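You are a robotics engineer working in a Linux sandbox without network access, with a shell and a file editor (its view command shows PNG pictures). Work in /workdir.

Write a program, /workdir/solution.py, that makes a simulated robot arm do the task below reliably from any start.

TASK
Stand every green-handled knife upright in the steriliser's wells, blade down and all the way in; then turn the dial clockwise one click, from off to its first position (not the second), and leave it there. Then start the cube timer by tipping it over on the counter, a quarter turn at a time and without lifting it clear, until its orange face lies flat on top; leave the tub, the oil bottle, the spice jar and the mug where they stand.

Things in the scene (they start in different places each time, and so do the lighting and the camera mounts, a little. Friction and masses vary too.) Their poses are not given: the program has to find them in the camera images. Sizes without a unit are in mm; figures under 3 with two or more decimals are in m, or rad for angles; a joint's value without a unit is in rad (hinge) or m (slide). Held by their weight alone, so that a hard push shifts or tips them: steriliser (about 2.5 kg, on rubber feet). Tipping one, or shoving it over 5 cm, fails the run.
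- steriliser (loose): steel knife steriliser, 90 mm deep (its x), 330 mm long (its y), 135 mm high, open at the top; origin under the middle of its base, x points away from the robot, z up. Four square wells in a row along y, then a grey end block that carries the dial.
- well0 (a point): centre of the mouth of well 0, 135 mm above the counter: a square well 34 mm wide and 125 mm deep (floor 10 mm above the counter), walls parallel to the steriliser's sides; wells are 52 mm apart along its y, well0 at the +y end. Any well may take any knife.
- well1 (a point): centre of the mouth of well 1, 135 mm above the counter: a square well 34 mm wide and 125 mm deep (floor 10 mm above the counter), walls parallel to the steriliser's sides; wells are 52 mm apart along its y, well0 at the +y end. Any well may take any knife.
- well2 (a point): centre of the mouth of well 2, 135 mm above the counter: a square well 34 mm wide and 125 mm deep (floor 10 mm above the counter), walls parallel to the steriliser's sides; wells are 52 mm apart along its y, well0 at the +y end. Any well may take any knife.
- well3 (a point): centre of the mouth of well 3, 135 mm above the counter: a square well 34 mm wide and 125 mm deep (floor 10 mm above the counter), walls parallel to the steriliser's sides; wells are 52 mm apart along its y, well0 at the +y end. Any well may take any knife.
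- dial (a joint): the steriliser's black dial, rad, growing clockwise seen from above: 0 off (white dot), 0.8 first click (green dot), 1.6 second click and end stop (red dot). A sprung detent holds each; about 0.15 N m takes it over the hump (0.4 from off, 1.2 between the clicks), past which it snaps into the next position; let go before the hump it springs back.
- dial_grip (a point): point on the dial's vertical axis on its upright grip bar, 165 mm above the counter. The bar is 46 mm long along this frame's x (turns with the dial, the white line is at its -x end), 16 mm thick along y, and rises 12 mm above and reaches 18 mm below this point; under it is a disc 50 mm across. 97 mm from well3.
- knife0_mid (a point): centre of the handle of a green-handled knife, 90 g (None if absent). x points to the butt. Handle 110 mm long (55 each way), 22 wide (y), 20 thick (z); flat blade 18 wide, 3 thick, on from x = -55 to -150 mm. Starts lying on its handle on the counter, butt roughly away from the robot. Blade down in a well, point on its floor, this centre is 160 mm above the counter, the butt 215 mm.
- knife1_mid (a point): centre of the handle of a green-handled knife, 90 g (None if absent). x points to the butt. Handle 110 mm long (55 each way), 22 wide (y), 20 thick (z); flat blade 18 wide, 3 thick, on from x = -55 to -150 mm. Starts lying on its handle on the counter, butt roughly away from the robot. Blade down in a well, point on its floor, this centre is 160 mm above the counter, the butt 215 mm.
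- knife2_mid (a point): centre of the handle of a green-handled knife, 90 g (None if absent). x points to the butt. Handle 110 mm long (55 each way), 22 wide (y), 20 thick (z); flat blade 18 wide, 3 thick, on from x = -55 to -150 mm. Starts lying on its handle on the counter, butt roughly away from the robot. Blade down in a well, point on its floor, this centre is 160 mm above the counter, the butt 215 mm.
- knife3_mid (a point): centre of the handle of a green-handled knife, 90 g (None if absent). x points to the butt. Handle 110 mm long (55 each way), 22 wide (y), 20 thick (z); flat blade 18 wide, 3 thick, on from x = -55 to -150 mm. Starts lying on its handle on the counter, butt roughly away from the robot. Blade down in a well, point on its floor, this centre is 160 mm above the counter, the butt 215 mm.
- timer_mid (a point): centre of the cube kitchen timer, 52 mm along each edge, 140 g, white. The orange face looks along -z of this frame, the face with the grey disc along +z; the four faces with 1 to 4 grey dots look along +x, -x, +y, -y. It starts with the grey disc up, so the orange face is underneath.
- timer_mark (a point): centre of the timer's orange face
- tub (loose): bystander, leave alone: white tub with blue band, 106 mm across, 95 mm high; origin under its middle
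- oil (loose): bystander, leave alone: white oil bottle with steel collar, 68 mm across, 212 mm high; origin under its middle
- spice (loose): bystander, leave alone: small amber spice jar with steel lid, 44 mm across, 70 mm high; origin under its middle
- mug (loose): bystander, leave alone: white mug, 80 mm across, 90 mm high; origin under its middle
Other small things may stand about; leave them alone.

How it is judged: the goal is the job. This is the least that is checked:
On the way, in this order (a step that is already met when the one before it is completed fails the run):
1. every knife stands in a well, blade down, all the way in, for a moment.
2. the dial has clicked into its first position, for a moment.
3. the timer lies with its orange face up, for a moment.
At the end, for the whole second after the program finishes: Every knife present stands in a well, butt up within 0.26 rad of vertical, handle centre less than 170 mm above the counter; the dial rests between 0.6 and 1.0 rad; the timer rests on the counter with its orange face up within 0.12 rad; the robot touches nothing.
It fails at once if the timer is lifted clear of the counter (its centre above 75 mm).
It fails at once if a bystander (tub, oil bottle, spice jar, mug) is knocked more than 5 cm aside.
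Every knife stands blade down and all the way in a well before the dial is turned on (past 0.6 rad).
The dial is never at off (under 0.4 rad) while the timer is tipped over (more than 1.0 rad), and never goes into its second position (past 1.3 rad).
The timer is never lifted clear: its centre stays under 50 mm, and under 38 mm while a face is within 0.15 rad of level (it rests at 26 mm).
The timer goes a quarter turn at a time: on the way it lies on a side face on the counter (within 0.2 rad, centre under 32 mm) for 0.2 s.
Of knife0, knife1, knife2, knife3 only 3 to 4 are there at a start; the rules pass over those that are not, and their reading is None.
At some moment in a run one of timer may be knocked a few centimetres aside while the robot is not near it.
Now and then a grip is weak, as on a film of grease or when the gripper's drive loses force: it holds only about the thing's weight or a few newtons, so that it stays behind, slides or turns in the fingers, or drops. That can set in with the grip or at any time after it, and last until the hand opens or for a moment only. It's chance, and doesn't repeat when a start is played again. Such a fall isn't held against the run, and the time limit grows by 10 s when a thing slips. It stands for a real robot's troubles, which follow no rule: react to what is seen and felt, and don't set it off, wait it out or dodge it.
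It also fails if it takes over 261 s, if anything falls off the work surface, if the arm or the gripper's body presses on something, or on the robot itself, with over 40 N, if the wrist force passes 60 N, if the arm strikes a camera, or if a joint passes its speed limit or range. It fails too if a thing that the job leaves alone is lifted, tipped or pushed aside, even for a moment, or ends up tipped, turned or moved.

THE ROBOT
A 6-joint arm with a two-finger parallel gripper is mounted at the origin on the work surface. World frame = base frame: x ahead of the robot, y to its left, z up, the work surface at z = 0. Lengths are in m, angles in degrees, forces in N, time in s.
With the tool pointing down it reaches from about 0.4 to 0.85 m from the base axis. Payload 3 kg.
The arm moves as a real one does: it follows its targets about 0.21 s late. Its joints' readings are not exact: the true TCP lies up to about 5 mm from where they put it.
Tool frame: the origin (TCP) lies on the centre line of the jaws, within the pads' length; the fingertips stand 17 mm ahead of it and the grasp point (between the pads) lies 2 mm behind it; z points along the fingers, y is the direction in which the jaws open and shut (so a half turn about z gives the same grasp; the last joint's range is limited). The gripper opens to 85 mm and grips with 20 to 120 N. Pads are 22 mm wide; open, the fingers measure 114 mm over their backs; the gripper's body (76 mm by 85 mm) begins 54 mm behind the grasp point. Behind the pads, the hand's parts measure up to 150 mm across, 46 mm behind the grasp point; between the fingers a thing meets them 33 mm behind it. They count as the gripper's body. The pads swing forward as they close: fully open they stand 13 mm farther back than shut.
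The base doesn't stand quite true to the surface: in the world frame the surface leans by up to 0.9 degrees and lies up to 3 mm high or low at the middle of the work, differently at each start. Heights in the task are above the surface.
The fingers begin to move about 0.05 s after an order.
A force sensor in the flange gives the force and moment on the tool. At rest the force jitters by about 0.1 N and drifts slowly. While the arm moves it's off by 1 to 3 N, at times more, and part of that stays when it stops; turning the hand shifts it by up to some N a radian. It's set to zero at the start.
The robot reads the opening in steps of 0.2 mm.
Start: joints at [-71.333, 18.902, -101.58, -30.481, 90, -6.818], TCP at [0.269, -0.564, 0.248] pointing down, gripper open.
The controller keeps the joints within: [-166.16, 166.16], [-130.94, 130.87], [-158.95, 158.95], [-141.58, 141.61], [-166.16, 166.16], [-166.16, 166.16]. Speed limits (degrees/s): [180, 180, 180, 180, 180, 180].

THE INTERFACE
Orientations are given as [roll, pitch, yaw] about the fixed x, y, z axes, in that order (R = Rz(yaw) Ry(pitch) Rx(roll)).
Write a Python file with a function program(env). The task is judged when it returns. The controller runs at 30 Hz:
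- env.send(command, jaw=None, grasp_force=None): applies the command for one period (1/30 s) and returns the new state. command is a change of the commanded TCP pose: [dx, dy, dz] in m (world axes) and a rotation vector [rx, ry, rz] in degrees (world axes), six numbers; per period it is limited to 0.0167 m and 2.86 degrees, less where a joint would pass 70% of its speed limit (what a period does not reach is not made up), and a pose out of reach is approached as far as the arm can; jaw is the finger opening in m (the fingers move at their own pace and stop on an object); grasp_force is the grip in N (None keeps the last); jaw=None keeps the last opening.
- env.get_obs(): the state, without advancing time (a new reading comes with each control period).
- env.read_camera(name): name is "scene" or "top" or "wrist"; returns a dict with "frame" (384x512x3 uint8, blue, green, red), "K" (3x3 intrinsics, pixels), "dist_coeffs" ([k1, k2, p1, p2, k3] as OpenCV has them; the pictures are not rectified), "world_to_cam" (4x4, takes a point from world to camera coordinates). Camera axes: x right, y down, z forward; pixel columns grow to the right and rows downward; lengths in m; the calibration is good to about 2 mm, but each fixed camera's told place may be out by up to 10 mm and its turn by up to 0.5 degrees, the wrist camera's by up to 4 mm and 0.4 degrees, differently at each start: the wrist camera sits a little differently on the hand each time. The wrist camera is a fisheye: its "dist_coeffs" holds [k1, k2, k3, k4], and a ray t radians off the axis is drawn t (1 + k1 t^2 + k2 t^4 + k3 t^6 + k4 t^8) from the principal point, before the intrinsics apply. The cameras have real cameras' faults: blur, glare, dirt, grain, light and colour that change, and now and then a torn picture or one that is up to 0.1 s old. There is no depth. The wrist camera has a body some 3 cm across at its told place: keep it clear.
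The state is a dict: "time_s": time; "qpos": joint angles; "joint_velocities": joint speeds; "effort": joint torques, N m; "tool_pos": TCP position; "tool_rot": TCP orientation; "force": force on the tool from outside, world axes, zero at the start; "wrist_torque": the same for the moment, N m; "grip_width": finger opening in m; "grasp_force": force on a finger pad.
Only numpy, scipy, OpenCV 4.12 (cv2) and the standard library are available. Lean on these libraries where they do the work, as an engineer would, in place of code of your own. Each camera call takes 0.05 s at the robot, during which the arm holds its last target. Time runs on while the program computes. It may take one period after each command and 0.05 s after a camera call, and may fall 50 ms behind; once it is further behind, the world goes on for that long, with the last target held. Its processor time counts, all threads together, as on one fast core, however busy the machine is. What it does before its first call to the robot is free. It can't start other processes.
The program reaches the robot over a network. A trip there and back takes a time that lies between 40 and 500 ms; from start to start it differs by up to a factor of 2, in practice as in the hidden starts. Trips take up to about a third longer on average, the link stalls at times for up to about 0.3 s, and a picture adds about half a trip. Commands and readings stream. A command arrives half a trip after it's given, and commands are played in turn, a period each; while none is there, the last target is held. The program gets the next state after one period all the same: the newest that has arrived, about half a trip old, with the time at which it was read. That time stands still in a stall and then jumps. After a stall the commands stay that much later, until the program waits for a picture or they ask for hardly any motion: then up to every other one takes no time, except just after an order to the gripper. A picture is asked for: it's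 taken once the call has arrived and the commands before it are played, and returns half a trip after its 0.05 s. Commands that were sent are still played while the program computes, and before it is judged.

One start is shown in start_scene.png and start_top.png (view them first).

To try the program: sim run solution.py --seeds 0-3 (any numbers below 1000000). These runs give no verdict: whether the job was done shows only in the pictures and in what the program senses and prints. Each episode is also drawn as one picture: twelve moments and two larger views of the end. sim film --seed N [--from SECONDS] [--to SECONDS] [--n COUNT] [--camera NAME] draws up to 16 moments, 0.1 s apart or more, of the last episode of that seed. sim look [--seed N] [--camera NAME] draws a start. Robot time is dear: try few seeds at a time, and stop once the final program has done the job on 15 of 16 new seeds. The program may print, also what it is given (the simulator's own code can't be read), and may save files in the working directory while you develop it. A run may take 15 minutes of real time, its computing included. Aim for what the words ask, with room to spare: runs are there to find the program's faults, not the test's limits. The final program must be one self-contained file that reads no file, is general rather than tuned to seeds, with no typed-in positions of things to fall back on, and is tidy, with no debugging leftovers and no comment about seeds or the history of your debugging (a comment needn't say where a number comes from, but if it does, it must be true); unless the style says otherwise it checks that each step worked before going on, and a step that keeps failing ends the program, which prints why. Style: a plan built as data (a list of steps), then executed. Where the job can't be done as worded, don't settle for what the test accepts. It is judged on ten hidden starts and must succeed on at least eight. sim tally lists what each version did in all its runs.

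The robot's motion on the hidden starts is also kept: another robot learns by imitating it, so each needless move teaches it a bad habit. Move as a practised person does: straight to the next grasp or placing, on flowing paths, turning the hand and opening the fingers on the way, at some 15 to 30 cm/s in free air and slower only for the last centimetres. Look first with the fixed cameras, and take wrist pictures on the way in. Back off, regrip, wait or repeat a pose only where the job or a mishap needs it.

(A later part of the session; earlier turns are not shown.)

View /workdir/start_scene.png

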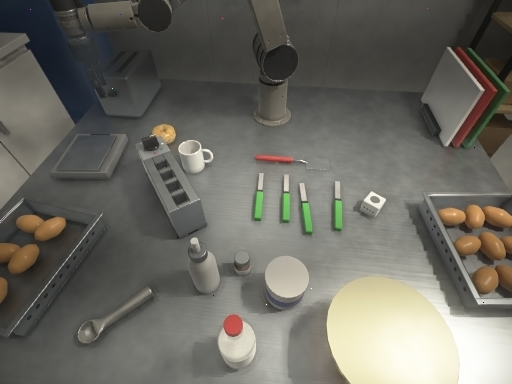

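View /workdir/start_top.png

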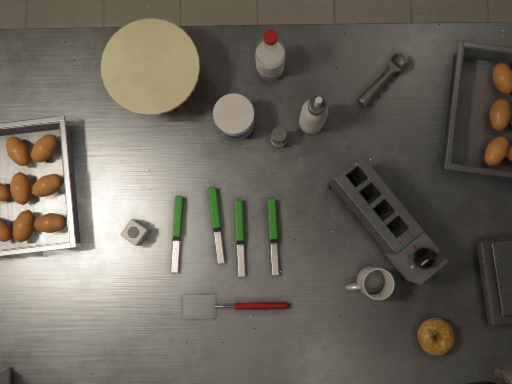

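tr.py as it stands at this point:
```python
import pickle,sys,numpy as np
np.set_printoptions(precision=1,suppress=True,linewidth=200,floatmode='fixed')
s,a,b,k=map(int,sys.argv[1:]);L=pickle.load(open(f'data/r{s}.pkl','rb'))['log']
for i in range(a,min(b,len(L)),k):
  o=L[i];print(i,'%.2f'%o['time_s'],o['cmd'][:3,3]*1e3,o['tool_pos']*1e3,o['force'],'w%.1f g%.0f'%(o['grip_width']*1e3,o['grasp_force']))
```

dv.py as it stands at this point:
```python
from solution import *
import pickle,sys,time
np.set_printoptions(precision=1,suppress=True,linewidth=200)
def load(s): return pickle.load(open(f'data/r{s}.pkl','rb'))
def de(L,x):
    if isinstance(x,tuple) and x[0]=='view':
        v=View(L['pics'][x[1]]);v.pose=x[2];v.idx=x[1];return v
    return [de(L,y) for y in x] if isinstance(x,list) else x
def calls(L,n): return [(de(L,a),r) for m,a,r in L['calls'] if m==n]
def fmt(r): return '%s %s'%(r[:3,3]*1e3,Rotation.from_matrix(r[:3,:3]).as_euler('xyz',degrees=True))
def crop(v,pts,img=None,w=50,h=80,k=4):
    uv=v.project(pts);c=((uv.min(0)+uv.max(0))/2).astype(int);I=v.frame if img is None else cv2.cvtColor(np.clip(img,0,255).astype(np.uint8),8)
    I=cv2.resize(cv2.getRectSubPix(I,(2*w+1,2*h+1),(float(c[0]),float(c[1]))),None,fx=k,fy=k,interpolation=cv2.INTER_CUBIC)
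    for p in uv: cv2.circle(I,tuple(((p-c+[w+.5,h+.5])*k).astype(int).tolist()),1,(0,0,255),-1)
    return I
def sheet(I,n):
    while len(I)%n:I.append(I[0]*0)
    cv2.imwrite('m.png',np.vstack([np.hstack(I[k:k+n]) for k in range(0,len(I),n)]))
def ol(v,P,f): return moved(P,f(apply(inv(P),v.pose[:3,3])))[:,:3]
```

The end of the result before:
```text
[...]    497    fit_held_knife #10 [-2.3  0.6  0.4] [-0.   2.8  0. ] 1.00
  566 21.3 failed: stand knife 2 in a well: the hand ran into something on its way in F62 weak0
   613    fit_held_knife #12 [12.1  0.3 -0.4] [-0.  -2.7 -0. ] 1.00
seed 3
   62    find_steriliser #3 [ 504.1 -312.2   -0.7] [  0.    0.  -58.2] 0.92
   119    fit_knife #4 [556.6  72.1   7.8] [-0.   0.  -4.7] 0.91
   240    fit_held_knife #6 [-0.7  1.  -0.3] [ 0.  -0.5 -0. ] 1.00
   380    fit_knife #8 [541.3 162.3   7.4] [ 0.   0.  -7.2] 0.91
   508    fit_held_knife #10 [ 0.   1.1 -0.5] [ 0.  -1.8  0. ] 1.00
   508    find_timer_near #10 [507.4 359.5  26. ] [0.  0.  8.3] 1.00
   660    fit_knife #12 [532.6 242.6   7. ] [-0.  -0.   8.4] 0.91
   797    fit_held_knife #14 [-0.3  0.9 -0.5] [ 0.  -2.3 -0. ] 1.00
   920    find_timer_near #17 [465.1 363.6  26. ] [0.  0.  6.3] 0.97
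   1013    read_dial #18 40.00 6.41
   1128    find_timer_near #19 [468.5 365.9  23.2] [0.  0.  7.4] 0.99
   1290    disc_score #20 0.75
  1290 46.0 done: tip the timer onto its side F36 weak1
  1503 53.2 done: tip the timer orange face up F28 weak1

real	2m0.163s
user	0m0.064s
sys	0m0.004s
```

```bash
cd /workdir; python3 tr.py 0 378 390 1; echo; python3 tr.py 0 446 522 4; echo; python3 tr.py 2 494 572 4; echo;python3 tr.py 2 660 700 4; echo; python3 tr.py 0 1780 1846 5; echo; python3 tr.py 0 2015 2127 3; python3 -c "
from dv import *
I=[];J=[]
for s in (0,2,1,3):
  L=load(s)
  for a,r in calls(L,'fit_held_knife')[:3]:
    w,sc,T,h=a;K=T@r[0]
    I.append(crop(w,ol(w,K,handle_outline),w=40,h=70));J.append(cv2.resize(crop(sc,np.vstack([ol(sc,K,handle_outline)[::3],moved(K,BLADE)[::3,:3]]),w=23,h=40,k=7),I[-1].shape[1::-1]))
sheet(I[:6]+J[:6]+I[6:]+[I[0]*0]+J[6:],6)
"
```

View /workdir/m.png

```text
378 14.95 [568.2   7.6  29.8] [568.3   7.4  31.0] [-8.4 -3.2  3.7] w40.6 g0
379 14.98 [568.2   7.6  29.8] [568.3   7.4  30.9] [-8.6 -3.0  3.8] w36.1 g0
380 15.02 [568.2   7.6  29.8] [568.3   7.4  30.8] [-8.7 -3.2  3.8] w31.2 g0
381 15.05 [568.2   7.6  29.8] [568.3   7.4  30.6] [-8.3 -3.3  4.3] w26.2 g0
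382 15.08 [568.2   7.6  29.8] [568.3   7.4  30.6] [-9.6 -2.7 22.2] w21.4 g18
383 15.12 [568.2   7.6  29.8] [568.5   7.3  30.7] [-10.4  -2.8  11.9] w21.4 g22
384 15.15 [568.2   7.6  29.8] [568.5   7.3  30.7] [-10.0  -2.9  10.5] w21.4 g22
385 15.18 [568.2   7.6  29.9] [568.5   7.3  30.7] [-9.7 -2.7 11.1] w21.4 g22
386 15.22 [568.2   7.6  30.1] [568.5   7.3  30.7] [-9.5 -2.9 10.9] w21.4 g22
387 15.25 [568.2   7.6  30.6] [568.5   7.3  30.7] [-9.6 -2.8 11.2] w21.4 g22
388 15.28 [568.2   7.6  31.7] [568.5   7.3  30.7] [-9.4 -2.9 11.0] w21.4 g22
389 15.32 [568.2   7.6  33.4] [568.5   7.3  30.7] [-9.4 -3.1 11.1] w21.4 g22

446 17.22 [ 660.0 -246.2  318.6] [ 653.1 -212.0  321.1] [-0.2 -3.3 -7.6] w21.4 g21
450 17.65 [ 660.2 -246.9  318.6] [ 660.8 -242.3  319.4] [ 1.4 -3.3 -7.7] w21.4 g21
454 17.78 [ 660.2 -246.9  318.4] [ 660.5 -244.9  319.3] [ 1.3 -3.2 -6.7] w21.4 g21
458 17.92 [ 659.8 -247.0  314.5] [ 660.4 -246.2  319.1] [ 1.7 -2.9 -6.8] w21.4 g21
462 18.05 [ 659.2 -247.1  302.5] [ 660.2 -246.9  318.2] [ 1.9 -3.4 -6.0] w21.4 g21
466 18.18 [ 659.0 -247.2  286.7] [ 659.5 -248.0  313.0] [ 1.2 -4.6 -6.9] w21.4 g21
470 18.32 [ 659.0 -247.2  270.7] [ 658.8 -249.1  301.6] [ 1.8 -4.2 -6.2] w21.4 g21
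474 18.45 [ 659.0 -247.2  254.7] [ 658.5 -249.6  287.1] [ 1.2 -3.9 -6.3] w21.4 g21
478 18.58 [ 659.0 -247.2  238.7] [ 658.4 -249.7  271.6] [ 1.4 -3.7 -6.2] w21.4 g21
482 18.72 [ 659.0 -247.2  223.1] [ 658.3 -249.8  255.7] [ 1.7 -3.9 -6.4] w21.4 g21
486 18.85 [ 659.0 -247.2  210.4] [ 658.3 -249.8  239.8] [ 1.6 -3.6 -6.9] w21.4 g21
490 18.98 [ 659.0 -247.2  201.4] [ 658.3 -249.8  224.8] [ 1.8 -4.3 -7.3] w21.4 g21
494 19.12 [ 659.0 -247.2  193.4] [ 658.3 -249.8  212.5] [ 1.3 -4.0 -5.9] w21.4 g21
498 19.25 [ 659.0 -247.2  185.4] [ 658.2 -249.8  202.8] [ 1.0 -4.0 -6.4] w21.4 g21
502 19.38 [ 659.0 -247.2  178.0] [ 658.0 -249.9  197.9] [-0.9  1.3 21.2] w21.4 g24
506 19.52 [ 658.9 -247.5  180.7] [ 658.1 -250.0  195.4] [-0.3  1.7 44.6] w21.4 g25
510 19.65 [ 658.4 -248.8  192.5] [ 658.0 -249.9  189.7] [-1.7  4.1 34.1] w21.4 g23
514 19.78 [ 658.0 -249.8  201.9] [ 658.1 -249.9  189.7] [-3.2  1.9 23.3] w21.4 g22
518 19.92 [ 658.0 -249.9  202.9] [ 658.3 -249.8  192.9] [ 1.6 -3.9 -7.2] w21.4 g20

494 18.57 [ 588.1 -266.8  324.7] [ 588.9 -236.5  328.8] [ 0.1  2.4 -0.9] w21.4 g22
498 19.02 [ 588.2 -266.9  324.7] [ 587.7 -265.8  324.7] [-0.9  1.3 -0.7] w21.4 g22
502 19.16 [ 588.1 -266.9  324.2] [ 587.9 -266.6  324.9] [-0.9  1.7 -0.5] w21.4 g22
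506 19.29 [ 587.8 -266.9  318.9] [ 588.0 -266.9  325.0] [-0.5  1.4 -0.2] w21.4 g22
510 19.43 [ 587.5 -266.9  305.8] [ 587.9 -267.8  324.1] [-0.4  1.3 -0.6] w21.4 g22
514 19.56 [ 587.5 -266.9  289.9] [ 587.5 -269.8  319.0] [-0.3  1.3 -0.0] w21.4 g22
518 19.69 [ 587.5 -266.9  273.9] [ 587.2 -271.5  308.1] [-0.8  0.1  0.1] w21.4 g22
522 19.82 [ 587.5 -266.9  257.9] [ 587.0 -272.2  293.6] [-0.3  1.0  0.6] w21.4 g22
526 19.96 [ 587.5 -266.9  241.9] [ 586.6 -272.3  277.5] [-0.5  1.8 -0.6] w21.4 g22
530 20.09 [ 587.5 -266.9  226.6] [ 585.6 -272.0  260.1] [-1.1  2.0 -0.3] w21.4 g22
534 20.23 [ 587.5 -266.9  214.7] [ 585.5 -271.9  244.2] [ 0.8  1.9 -0.5] w21.4 g22
538 20.36 [ 587.5 -266.9  206.1] [ 585.5 -271.9  229.5] [ 0.0  0.9 -0.1] w21.4 g22
542 20.49 [ 587.5 -266.9  198.1] [ 585.9 -271.0  217.5] [-0.4  1.9 -0.0] w21.4 g22
546 20.62 [ 587.5 -266.9  190.1] [ 586.7 -269.2  207.9] [-1.0  1.3 -0.3] w21.4 g22
550 20.76 [ 587.5 -266.9  183.1] [ 587.0 -268.8  203.1] [-3.5  6.6 30.1] w21.4 g25
554 20.89 [ 587.4 -267.1  185.8] [ 587.4 -269.6  201.1] [-2.2  2.3 51.9] w21.4 g25
558 21.02 [ 587.2 -268.0  197.7] [ 587.2 -269.4  194.5] [-4.2  8.6 43.6] w21.4 g23
562 21.16 [ 587.1 -268.8  207.2] [ 587.2 -269.4  194.4] [-5.3  6.3 27.5] w21.4 g22
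566 21.29 [ 587.0 -268.8  208.1] [ 588.0 -269.3  198.1] [-0.5  2.2 -0.7] w21.4 g20
570 21.42 [ 587.0 -268.8  208.1] [ 587.8 -269.1  204.3] [-0.3  1.8 -0.5] w21.4 g20

660 24.76 [ 589.4 -265.2  188.7] [ 588.2 -264.8  210.1] [-0.6  1.3 -0.5] w21.4 g20
664 24.89 [ 589.4 -265.2  180.7] [ 588.8 -265.1  200.5] [ 0.3  1.0 -0.0] w21.4 g20
668 25.02 [ 589.4 -265.2  173.2] [ 589.2 -265.3  192.3] [-0.8  1.8  1.9] w21.4 g21
672 25.16 [ 589.4 -265.2  170.8] [ 590.4 -265.8  189.3] [-5.6  7.4 42.4] w21.4 g35

1780 65.83 [ 433.3 -361.2  176.8] [ 433.4 -360.9  195.0] [0.8 0.1 1.1] w36.1 g0
1785 65.99 [ 433.3 -361.3  176.0] [ 433.2 -361.5  183.0] [ 0.5  0.3 -0.3] w36.1 g0
1790 66.16 [ 433.3 -361.3  176.0] [ 433.3 -361.6  178.1] [0.5 0.0 0.1] w36.1 g0
1795 66.33 [ 433.3 -361.3  176.0] [ 432.9 -362.2  177.1] [-26.1  -5.9  15.9] w15.5 g20
1800 66.49 [ 433.3 -361.3  176.0] [ 433.0 -362.3  177.3] [-8.9  0.8  7.0] w15.5 g24
1805 66.66 [ 433.3 -361.3  176.0] [ 433.0 -362.3  177.2] [-8.8  0.9  7.1] w15.5 g24
1810 66.83 [ 433.3 -361.3  176.0] [ 433.0 -362.3  177.3] [-8.9  0.4  6.8] w15.5 g24
1815 66.99 [ 433.3 -361.3  176.0] [ 433.0 -362.3  177.2] [-8.0  0.8  6.7] w15.5 g24
1820 67.16 [ 433.3 -361.3  176.0] [ 432.9 -362.3  177.2] [-7.5 -0.5  6.4] w15.5 g24
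1825 67.33 [ 433.3 -361.3  176.0] [ 432.9 -362.3  177.2] [-8.8 -2.2  7.2] w15.5 g24
1830 67.49 [ 433.3 -361.3  176.0] [ 432.9 -362.4  177.2] [-8.8 -3.2  7.1] w15.5 g24
1835 67.66 [ 433.3 -361.3  176.0] [ 432.9 -362.4  177.2] [-7.7 -4.4  7.3] w15.5 g24
1840 67.83 [ 433.3 -361.3  176.0] [ 432.9 -362.3  177.2] [-7.7 -4.9  8.0] w15.5 g24
1845 67.99 [ 433.3 -361.3  176.0] [ 433.1 -362.1  176.9] [ 5.6 -4.1  0.5] w26.4 g0

2015 74.27 [502.8 317.3  38.8] [502.8 318.9  40.7] [ 3.6 -5.2 -5.3] w85.0 g0
2018 74.37 [502.8 317.3  38.8] [502.8 317.8  40.0] [ 3.7 -4.9 -5.2] w85.0 g0
2021 74.47 [502.8 317.3  38.8] [502.9 317.4  39.7] [ 3.5 -4.9 -4.9] w79.5 g0
2024 74.57 [502.8 317.3  38.8] [502.9 317.2  39.5] [ 3.5 -4.5 -4.6] w65.8 g0
2027 74.67 [502.8 317.3  38.8] [503.0 317.1  39.6] [ 1.2 -6.2 11.1] w51.8 g29
2030 74.77 [502.8 317.2  38.8] [503.0 317.0  39.6] [ 3.6 -4.6 -1.3] w51.8 g27
2033 74.87 [502.8 317.0  39.1] [503.0 317.0  39.6] [ 3.9 -4.5 -1.2] w51.8 g27
2036 74.97 [502.7 316.3  39.7] [503.1 317.1  39.5] [-0.0 -6.4 10.6] w51.8 g28
2039 75.07 [502.7 315.4  41.0] [504.1 317.2  39.3] [-9.4 -2.4 52.4] w51.8 g30
2042 75.17 [502.5 314.1  43.0] [504.8 316.5  39.2] [ 1.0  4.2 30.1] w51.8 g27
2045 75.27 [502.4 312.4  45.1] [504.4 314.9  38.9] [ 5.4 -0.9 12.5] w51.8 g24
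2048 75.37 [502.1 310.4  46.9] [503.4 313.1  39.1] [ 5.4 -1.7  8.5] w51.8 g24
2051 75.47 [501.9 308.1  48.6] [503.0 311.4  40.4] [ 5.7 -2.7  4.0] w51.8 g25
2054 75.57 [501.5 305.4  50.2] [502.7 309.6  41.9] [ 5.8 -2.3  3.4] w51.8 g25
2057 75.67 [501.2 302.3  51.6] [502.4 307.5  43.5] [ 5.9 -1.9  4.1] w51.8 g25
2060 75.77 [500.7 299.0  52.9] [502.2 305.1  45.1] [4.2 0.1 6.6] w51.8 g25
2063 75.87 [500.3 295.4  54.0] [501.9 302.5  46.7] [ 2.4  0.1 11.6] w51.8 g25
2066 75.97 [499.8 291.7  54.9] [501.7 299.5  48.1] [ 0.9 -0.8 16.2] w51.8 g26
2069 76.07 [499.3 287.8  55.6] [501.4 296.2  49.4] [-0.4 -1.1 20.3] w51.8 g26
2072 76.17 [498.8 283.8  56.1] [501.1 292.6  50.6] [-1.1 -2.9 24.8] w51.8 g26
2075 76.27 [498.3 279.9  56.3] [500.5 288.6  51.7] [ 6.4 -2.3  2.3] w51.8 g25
2078 76.37 [497.8 276.1  55.7] [499.7 284.9  53.8] [ 4.9 -1.7 -1.5] w51.8 g26
2081 76.47 [497.4 272.5  54.5] [499.4 281.1  54.5] [ 4.2 -1.4 -1.8] w51.8 g26
2084 76.57 [497.0 269.1  53.0] [498.9 277.3  54.2] [ 4.3 -1.6 -1.0] w51.8 g26
2087 76.67 [496.6 266.0  51.3] [498.4 273.6  53.4] [ 4.1 -1.2  1.4] w51.8 g26
2090 76.77 [496.2 263.2  49.6] [498.0 270.1  52.3] [ 4.2 -1.9  0.7] w51.8 g26
2093 76.87 [495.9 260.8  47.8] [497.5 266.9  50.9] [ 3.9 -2.5  1.7] w51.8 g26
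2096 76.97 [495.6 258.8  46.1] [497.1 264.0  49.4] [ 3.9 -2.1  1.9] w51.8 g26
2099 77.07 [495.4 257.1  44.5] [496.7 261.4  47.8] [ 4.4 -2.2  1.7] w51.8 g26
2102 77.17 [495.3 255.7  43.1] [496.4 259.1  46.2] [ 4.2 -2.8  2.7] w51.8 g26
2105 77.27 [495.1 254.7  41.9] [496.1 257.2  44.8] [ 3.6 -2.2  4.7] w51.8 g26
2108 77.37 [495.1 254.0  41.0] [495.9 255.6  43.5] [ 4.3 -2.9  6.3] w51.8 g27
2111 77.47 [495.0 253.7  40.5] [495.4 254.4  42.4] [ 5.5 -3.5  7.6] w51.8 g27
2114 77.57 [495.0 253.6  40.3] [494.7 253.6  41.5] [ 5.7 -3.9  9.6] w51.8 g27
2117 77.67 [495.0 253.6  40.3] [493.9 253.2  40.8] [ 5.4 -4.0 11.1] w51.8 g27
2120 77.77 [495.0 253.6  40.3] [493.5 253.0  40.5] [ 6.5 -4.4 12.7] w51.8 g27
2123 77.87 [495.0 253.6  40.3] [493.0 252.5  39.2] [ 4.2 -4.2  5.5] w62.5 g0
2126 77.97 [495.0 253.6  40.3] [493.0 252.9  39.5] [ 4.6 -3.4  5.3] w76.3 g0
```

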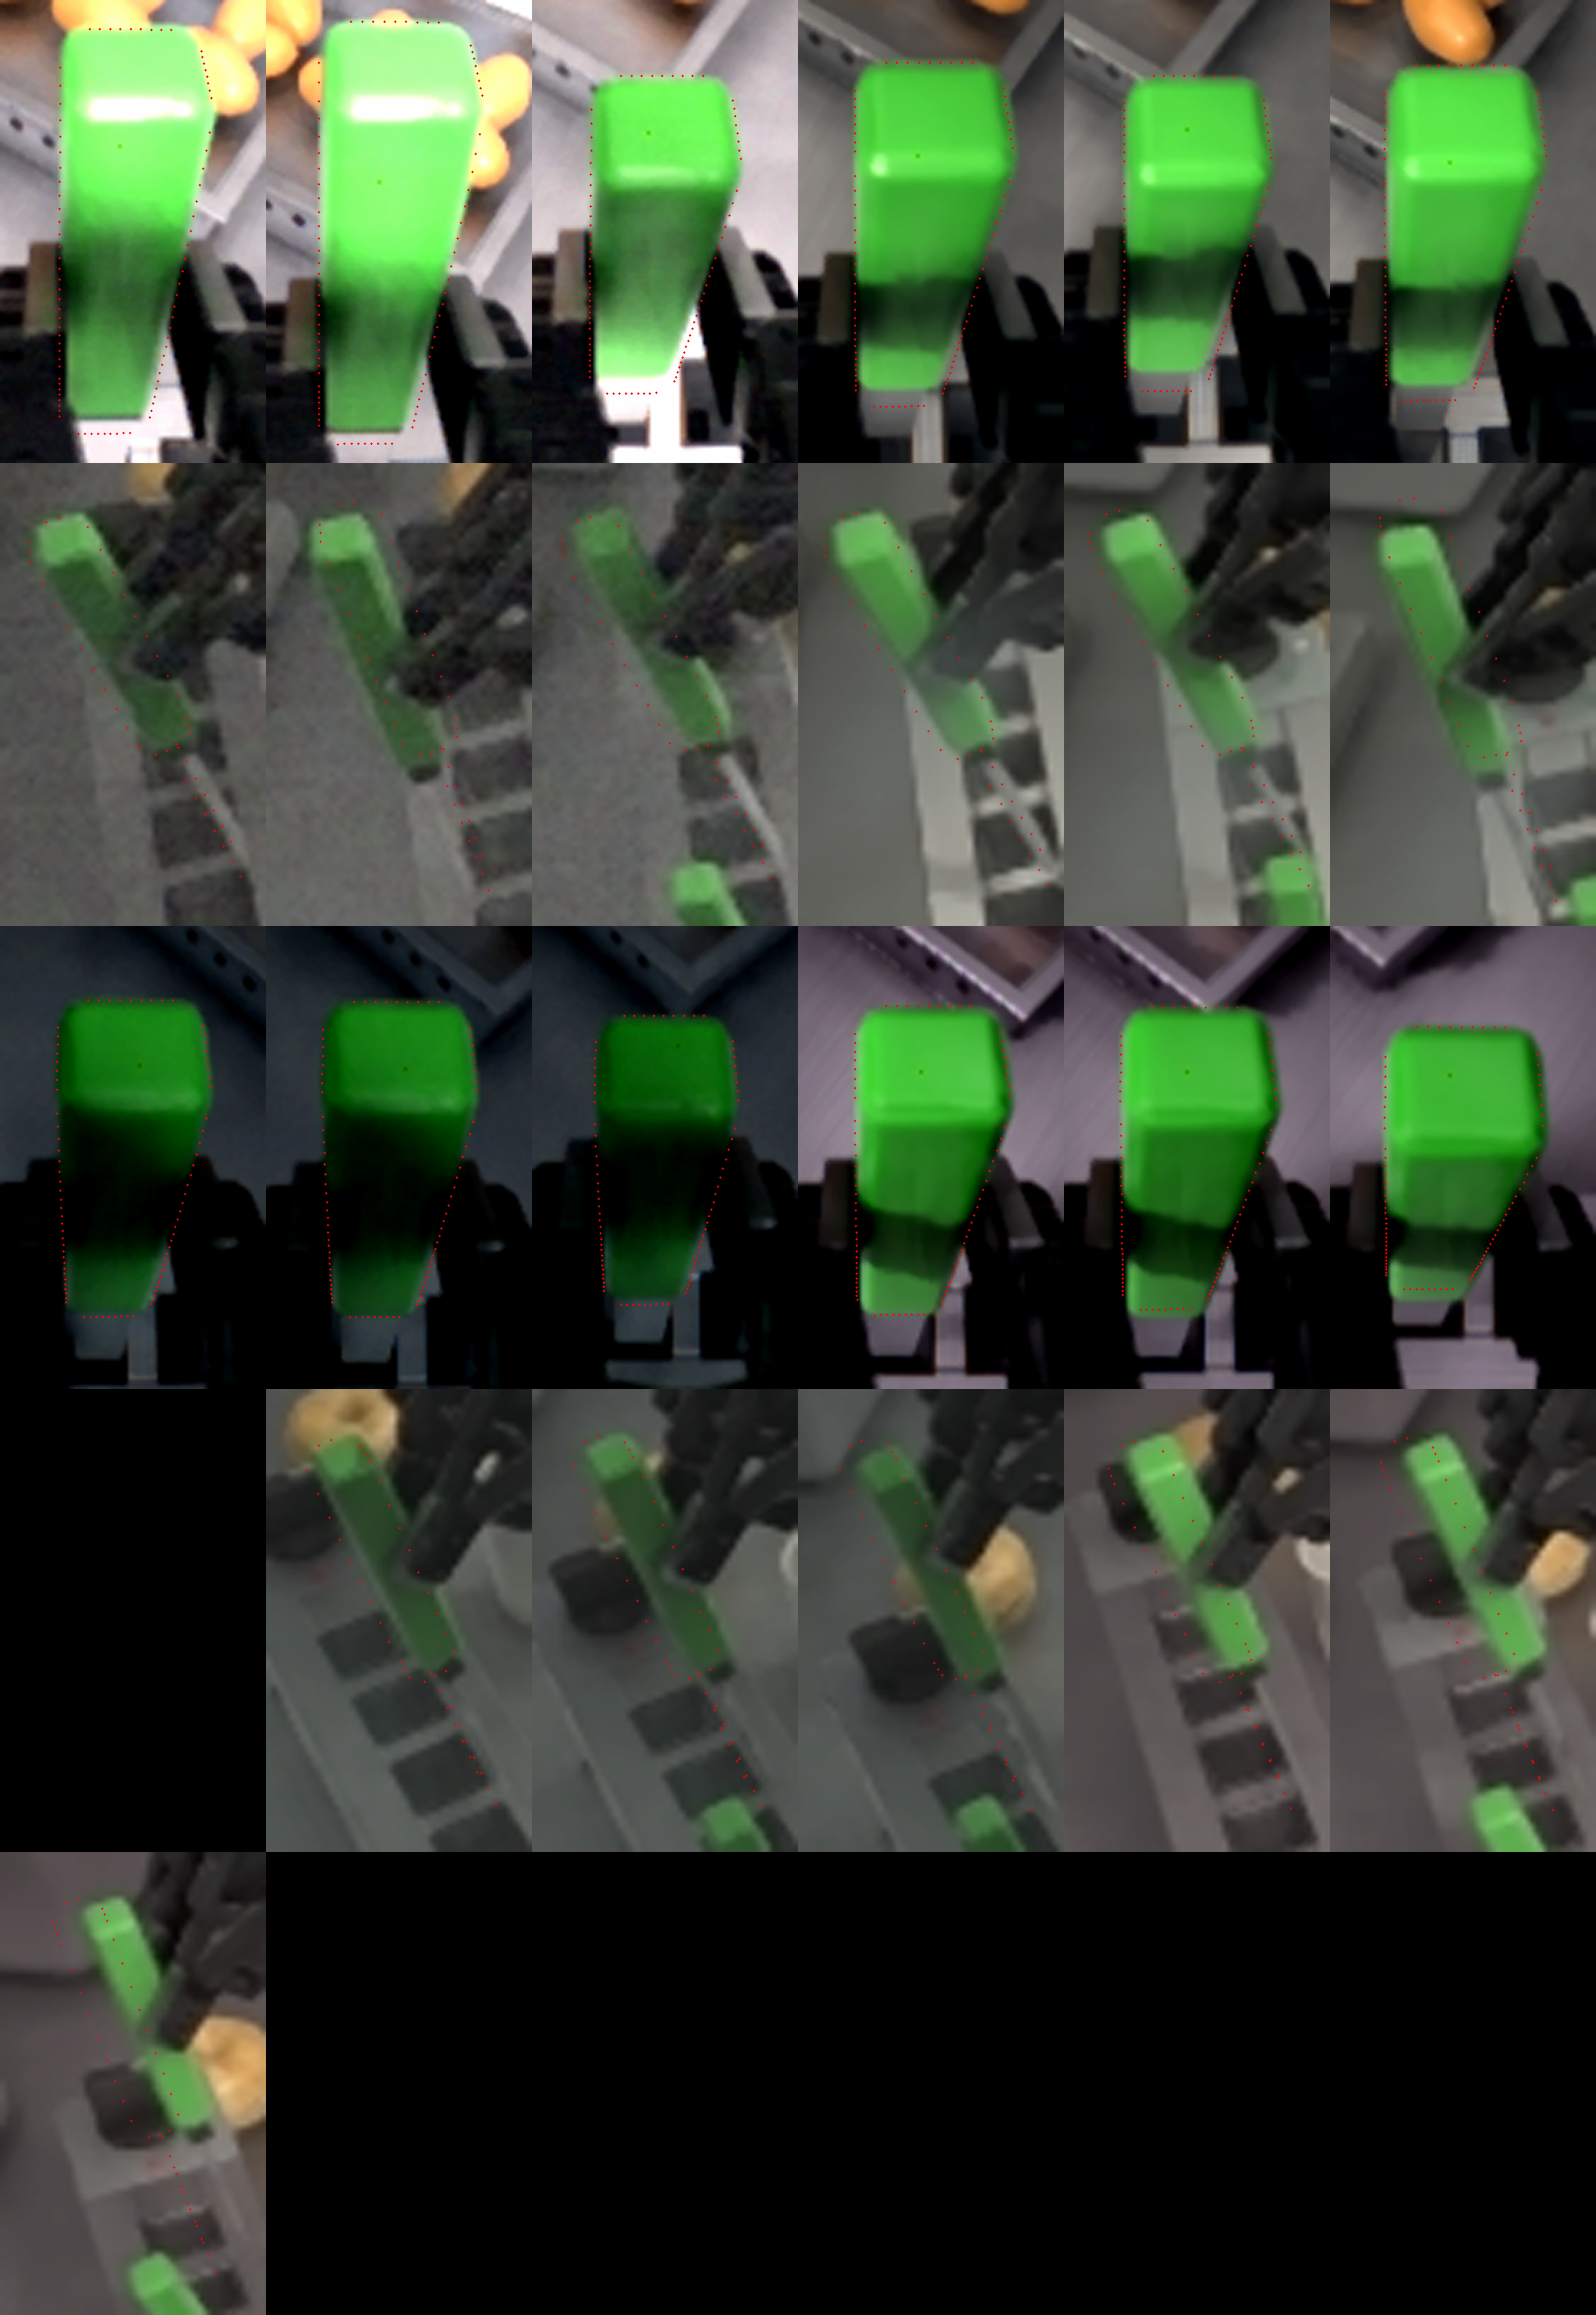

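```bash
cd /workdir; cat > jt.py <<'E'
from dv import *
np.set_printoptions(precision=2,floatmode='fixed',sign=' ')
s,a,b,k=map(int,sys.argv[1:]);G=load(s)['log']
Q=solve_arm(np.array([o['cmd'] for o in G]))[0]
for i in range(a,b,k):print(i,'%.2f'%G[i]['time_s'],Q[i],G[i]['qpos'],G[i]['effort'].round(1))
E
python3 jt.py 2 478 552 3; echo; python3 jt.py 0 2021 2084 3
```

```text
478 18.02 [ -17.03   12.82 -116.20  -58.38   67.38   25.91] [ -13.81   12.38 -112.24  -40.66   73.81   21.30] [-17.20 -59.60   5.70 -16.60  -2.20   1.40]
481 18.13 [ -18.13   15.76 -117.59  -67.35   65.16   27.62] [ -15.03   11.99 -113.71  -46.62   71.56   22.99] [-17.20 -52.10   4.90 -17.60  -2.20   1.50]
484 18.23 [ -19.25   20.11 -118.45  -77.31   62.86   29.41] [ -16.14   12.20 -115.00  -53.03   69.45   24.60] [-17.70  10.00   2.70 -17.90  -2.30   1.50]
487 18.33 [ -20.29   24.93 -118.28  -86.48   60.66   31.13] [ -17.25   13.92 -116.31  -60.79   67.29   26.26] [-17.60   9.60   3.80 -19.00  -2.30   1.50]
490 18.43 [ -20.98   28.47 -117.55  -92.37   59.14   32.30] [ -18.36   17.09 -117.35  -69.67   65.05   27.99] [-17.30   7.60   4.40 -18.40  -2.30   1.40]
493 18.53 [ -21.24   29.81 -117.15  -94.46   58.57   32.73] [ -19.42   21.11 -117.77  -78.62   62.86   29.68] [-16.30   0.40   4.30 -16.10  -2.20   1.40]
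496 18.63 [ -21.27   29.96 -117.10  -94.67   58.51   32.77] [ -20.29   24.88 -117.77  -85.93   61.04   31.09] [-15.00  -8.40  19.80 -13.40  -2.20   1.30]
499 19.06 [ -21.27   29.96 -117.10  -94.67   58.51   32.77] [ -21.25   29.68 -117.25  -94.38   58.68   32.70] [-15.90 -10.40  32.30 -13.00  -2.10   1.30]
502 19.16 [ -21.24   30.18 -117.13  -95.08   58.40   32.71] [ -21.26   29.81 -117.18  -94.55   58.60   32.73] [-15.90 -10.30  32.30 -13.00  -2.00   1.40]
505 19.26 [ -21.09   31.42 -117.24  -97.21   57.85   32.40] [ -21.27   29.88 -117.14  -94.64   58.55   32.73] [-15.80  -9.60  32.30 -13.20  -2.00   1.20]
508 19.36 [ -20.90   33.69 -117.38 -100.66   57.13   31.96] [ -21.27   30.08 -117.12  -94.98   58.43   32.73] [-12.30  -6.10  31.20 -14.30  -2.20   0.80]
511 19.46 [ -20.80   36.04 -117.45 -103.63   56.75   31.73] [ -21.27   30.84 -117.12  -96.29   58.09   32.73] [ -3.30  -3.20  25.80 -14.90  -2.10  -0.80]
514 19.56 [ -20.79   38.02 -117.47 -105.69   56.71   31.70] [ -21.27   32.38 -117.12  -98.66   57.57   32.53] [  5.20  -4.20  19.40 -14.50  -2.10  -1.30]
517 19.66 [ -20.79   39.98 -117.42 -107.60   56.71   31.70] [ -21.27   34.34 -117.12 -101.35   57.13   32.26] [ 10.00  -6.90  14.50 -13.70  -2.10  -1.30]
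520 19.76 [ -20.79   41.97 -117.29 -109.46   56.71   31.70] [ -21.27   36.36 -117.12 -103.78   56.88   32.11] [ 11.60  -7.90  11.80 -13.70  -2.10  -1.20]
523 19.86 [ -20.79   43.98 -117.08 -111.26   56.71   31.70] [ -21.27   38.36 -117.12 -105.93   56.77   32.04] [ 12.20  -8.40  13.00 -13.70  -2.00  -1.30]
526 19.96 [ -20.79   46.01 -116.78 -112.99   56.71   31.70] [ -21.27   40.35 -117.12 -107.91   56.73   32.02] [ 12.50  -8.80  18.40 -13.70  -2.10  -1.30]
529 20.06 [ -20.79   47.99 -116.42 -114.61   56.71   31.70] [ -21.27   42.35 -117.12 -109.79   56.71   32.00] [ 12.50  -9.30  28.40 -13.80  -2.10  -1.30]
532 20.16 [ -20.79   49.72 -116.05 -115.96   56.71   31.70] [ -21.27   44.36 -116.96 -111.58   56.71   32.00] [ 12.60  -9.80  27.20 -13.60  -2.20  -1.40]
535 20.26 [ -20.79   51.04 -115.72 -116.96   56.71   31.70] [ -21.27   46.35 -116.66 -113.27   56.71   32.00] [ 12.40 -11.20  26.70 -13.40  -2.10  -1.50]
538 20.36 [ -20.79   52.11 -115.44 -117.74   56.71   31.70] [ -21.27   48.19 -116.32 -114.78   56.71   32.00] [ 13.00 -12.80  26.10 -13.30  -2.10  -1.50]
541 20.46 [ -20.79   53.13 -115.14 -118.47   56.71   31.70] [ -21.23   49.76 -115.98 -116.02   56.71   31.89] [ 15.00 -13.70  25.60 -13.10  -2.40  -1.30]
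544 20.56 [ -20.79   54.16 -114.83 -119.19   56.71   31.70] [ -21.09   51.08 -115.67 -117.01   56.71   31.80] [ 15.10 -14.10  25.50 -13.30  -2.30  -1.30]
547 20.66 [ -20.79   55.18 -114.50 -119.88   56.71   31.70] [ -20.96   52.23 -115.36 -117.86   56.71   31.76] [ 14.90 -14.00  25.20 -13.10  -2.30  -1.30]
550 20.76 [ -20.79   56.05 -114.20 -120.45   56.71   31.70] [ -20.87   53.22 -114.94 -118.91   56.36   31.74] [12.70  2.30 15.20 -4.10  0.20 -1.30]

2021 74.47 [ 35.59  46.84 -83.90  -6.53  58.76 142.65] [ 35.61  46.78 -83.79  -6.31  58.73 142.73] [-15.80 -25.10   3.60 -11.70  -1.90  -1.30]
2024 74.57 [ 35.59  46.84 -83.90  -6.53  58.76 142.65] [ 35.60  46.78 -83.83  -6.35  58.72 142.71] [-15.80 -24.80   3.70 -11.70  -2.00  -1.30]
2027 74.67 [ 35.59  46.84 -83.90  -6.53  58.76 142.65] [ 35.59  46.78 -83.84  -6.37  58.70 142.70] [-16.10 -24.50   3.40 -11.80  -1.50  -1.30]
2030 74.77 [ 35.59  46.82 -83.93  -6.58  58.77 142.63] [ 35.59  46.78 -83.84  -6.37  58.65 142.70] [-16.30 -24.10   2.90 -12.00  -1.60  -1.40]
2033 74.87 [ 35.50  46.57 -84.50  -7.38  59.01 142.31] [ 35.60  46.78 -83.84  -6.36  58.65 142.70] [-16.40 -23.80   2.40 -12.20  -1.40  -1.50]
2036 74.97 [ 35.29  46.03 -85.72  -9.11  59.53 141.63] [ 35.60  46.78 -83.89  -6.47  58.65 142.69] [-18.50 -31.90   0.50 -11.90  -0.90  -1.70]
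2039 75.07 [ 34.97  45.20 -87.52 -11.66  60.35 140.61] [ 35.57  46.76 -84.14  -7.05  58.59 142.43] [-20.20 -57.60  -9.90 -10.60   0.60  -1.40]
2042 75.17 [ 34.52  44.13 -89.83 -14.95  61.48 139.27] [ 35.46  46.51 -84.96  -8.31  58.63 141.94] [-22.00 -66.70  -8.40 -10.00   3.10  -1.30]
2045 75.27 [ 33.94  42.93 -92.57 -18.97  62.94 137.66] [ 35.19  45.97 -86.39 -10.28  59.20 141.20] [-18.00 -73.40  -5.90 -11.20   3.20  -1.80]
2048 75.37 [ 33.22  41.72 -95.64 -23.64  64.74 135.83] [ 34.79  45.15 -88.37 -12.97  60.19 140.08] [-17.70 -77.20  -4.10 -12.60   2.90  -1.50]
2051 75.47 [ 32.34  40.56 -98.93 -28.84  66.89 133.83] [ 34.29  44.12 -90.77 -16.43  61.46 138.68] [-17.40 -77.40  -4.00 -13.10   2.60  -1.60]
2054 75.57 [  31.30   39.51 -102.36  -34.46   69.40  131.71] [ 33.66  42.99 -93.56 -20.58  63.05 137.03] [-17.60 -76.70  -3.90 -13.60   2.50  -1.60]
2057 75.67 [  30.09   38.63 -105.84  -40.37   72.28  129.52] [ 32.89  41.83 -96.63 -25.34  64.98 135.18] [-18.00 -74.90  -4.80 -13.80   2.50  -1.50]
2060 75.77 [  28.71   37.98 -109.28  -46.47   75.51  127.31] [ 31.97  40.73 -99.90 -30.60  67.24 133.17] [-18.70 -71.90  -5.70 -13.70   2.40  -1.60]
2063 75.87 [  27.16   37.62 -112.61  -52.65   79.09  125.11] [  30.89   39.74 -103.27  -36.23   69.86  131.06] [-19.50 -67.80  -6.60 -13.60   2.40  -1.60]
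2066 75.97 [  25.46   37.58 -115.78  -58.82   82.97  122.96] [  29.64   38.93 -106.68  -42.13   72.83  128.89] [-19.80 -63.50  -7.50 -13.50   2.60  -1.50]
2069 76.07 [  23.62   37.89 -118.73  -64.89   87.11  120.88] [  28.22   38.37 -110.04  -48.21   76.15  126.70] [-20.20 -59.70  -8.30 -12.80   2.60  -1.50]
2072 76.17 [  21.67   38.58 -121.41  -70.80   91.47  118.90] [  26.63   38.09 -113.28  -54.34   79.79  124.54] [-20.00 -56.00  -9.00 -12.40   2.60  -1.50]
2075 76.27 [  19.64   39.64 -123.79  -76.47   95.98  117.03] [  24.88   38.08 -116.39  -60.38   83.74  122.42] [-17.10 -31.00  -6.40 -14.40   2.60  -1.50]
2078 76.37 [  17.60   41.16 -125.82  -81.93  100.56  115.28] [  23.01   38.24 -119.31  -66.24   88.01  120.38] [-18.30  -8.40  -4.10 -16.30   2.10  -1.30]
2081 76.47 [  15.57   43.05 -127.50  -87.07  105.12  113.66] [  21.06   38.97 -121.90  -72.04   92.36  118.44] [-18.20  -7.70  -4.60 -16.40   2.20  -1.50]
```

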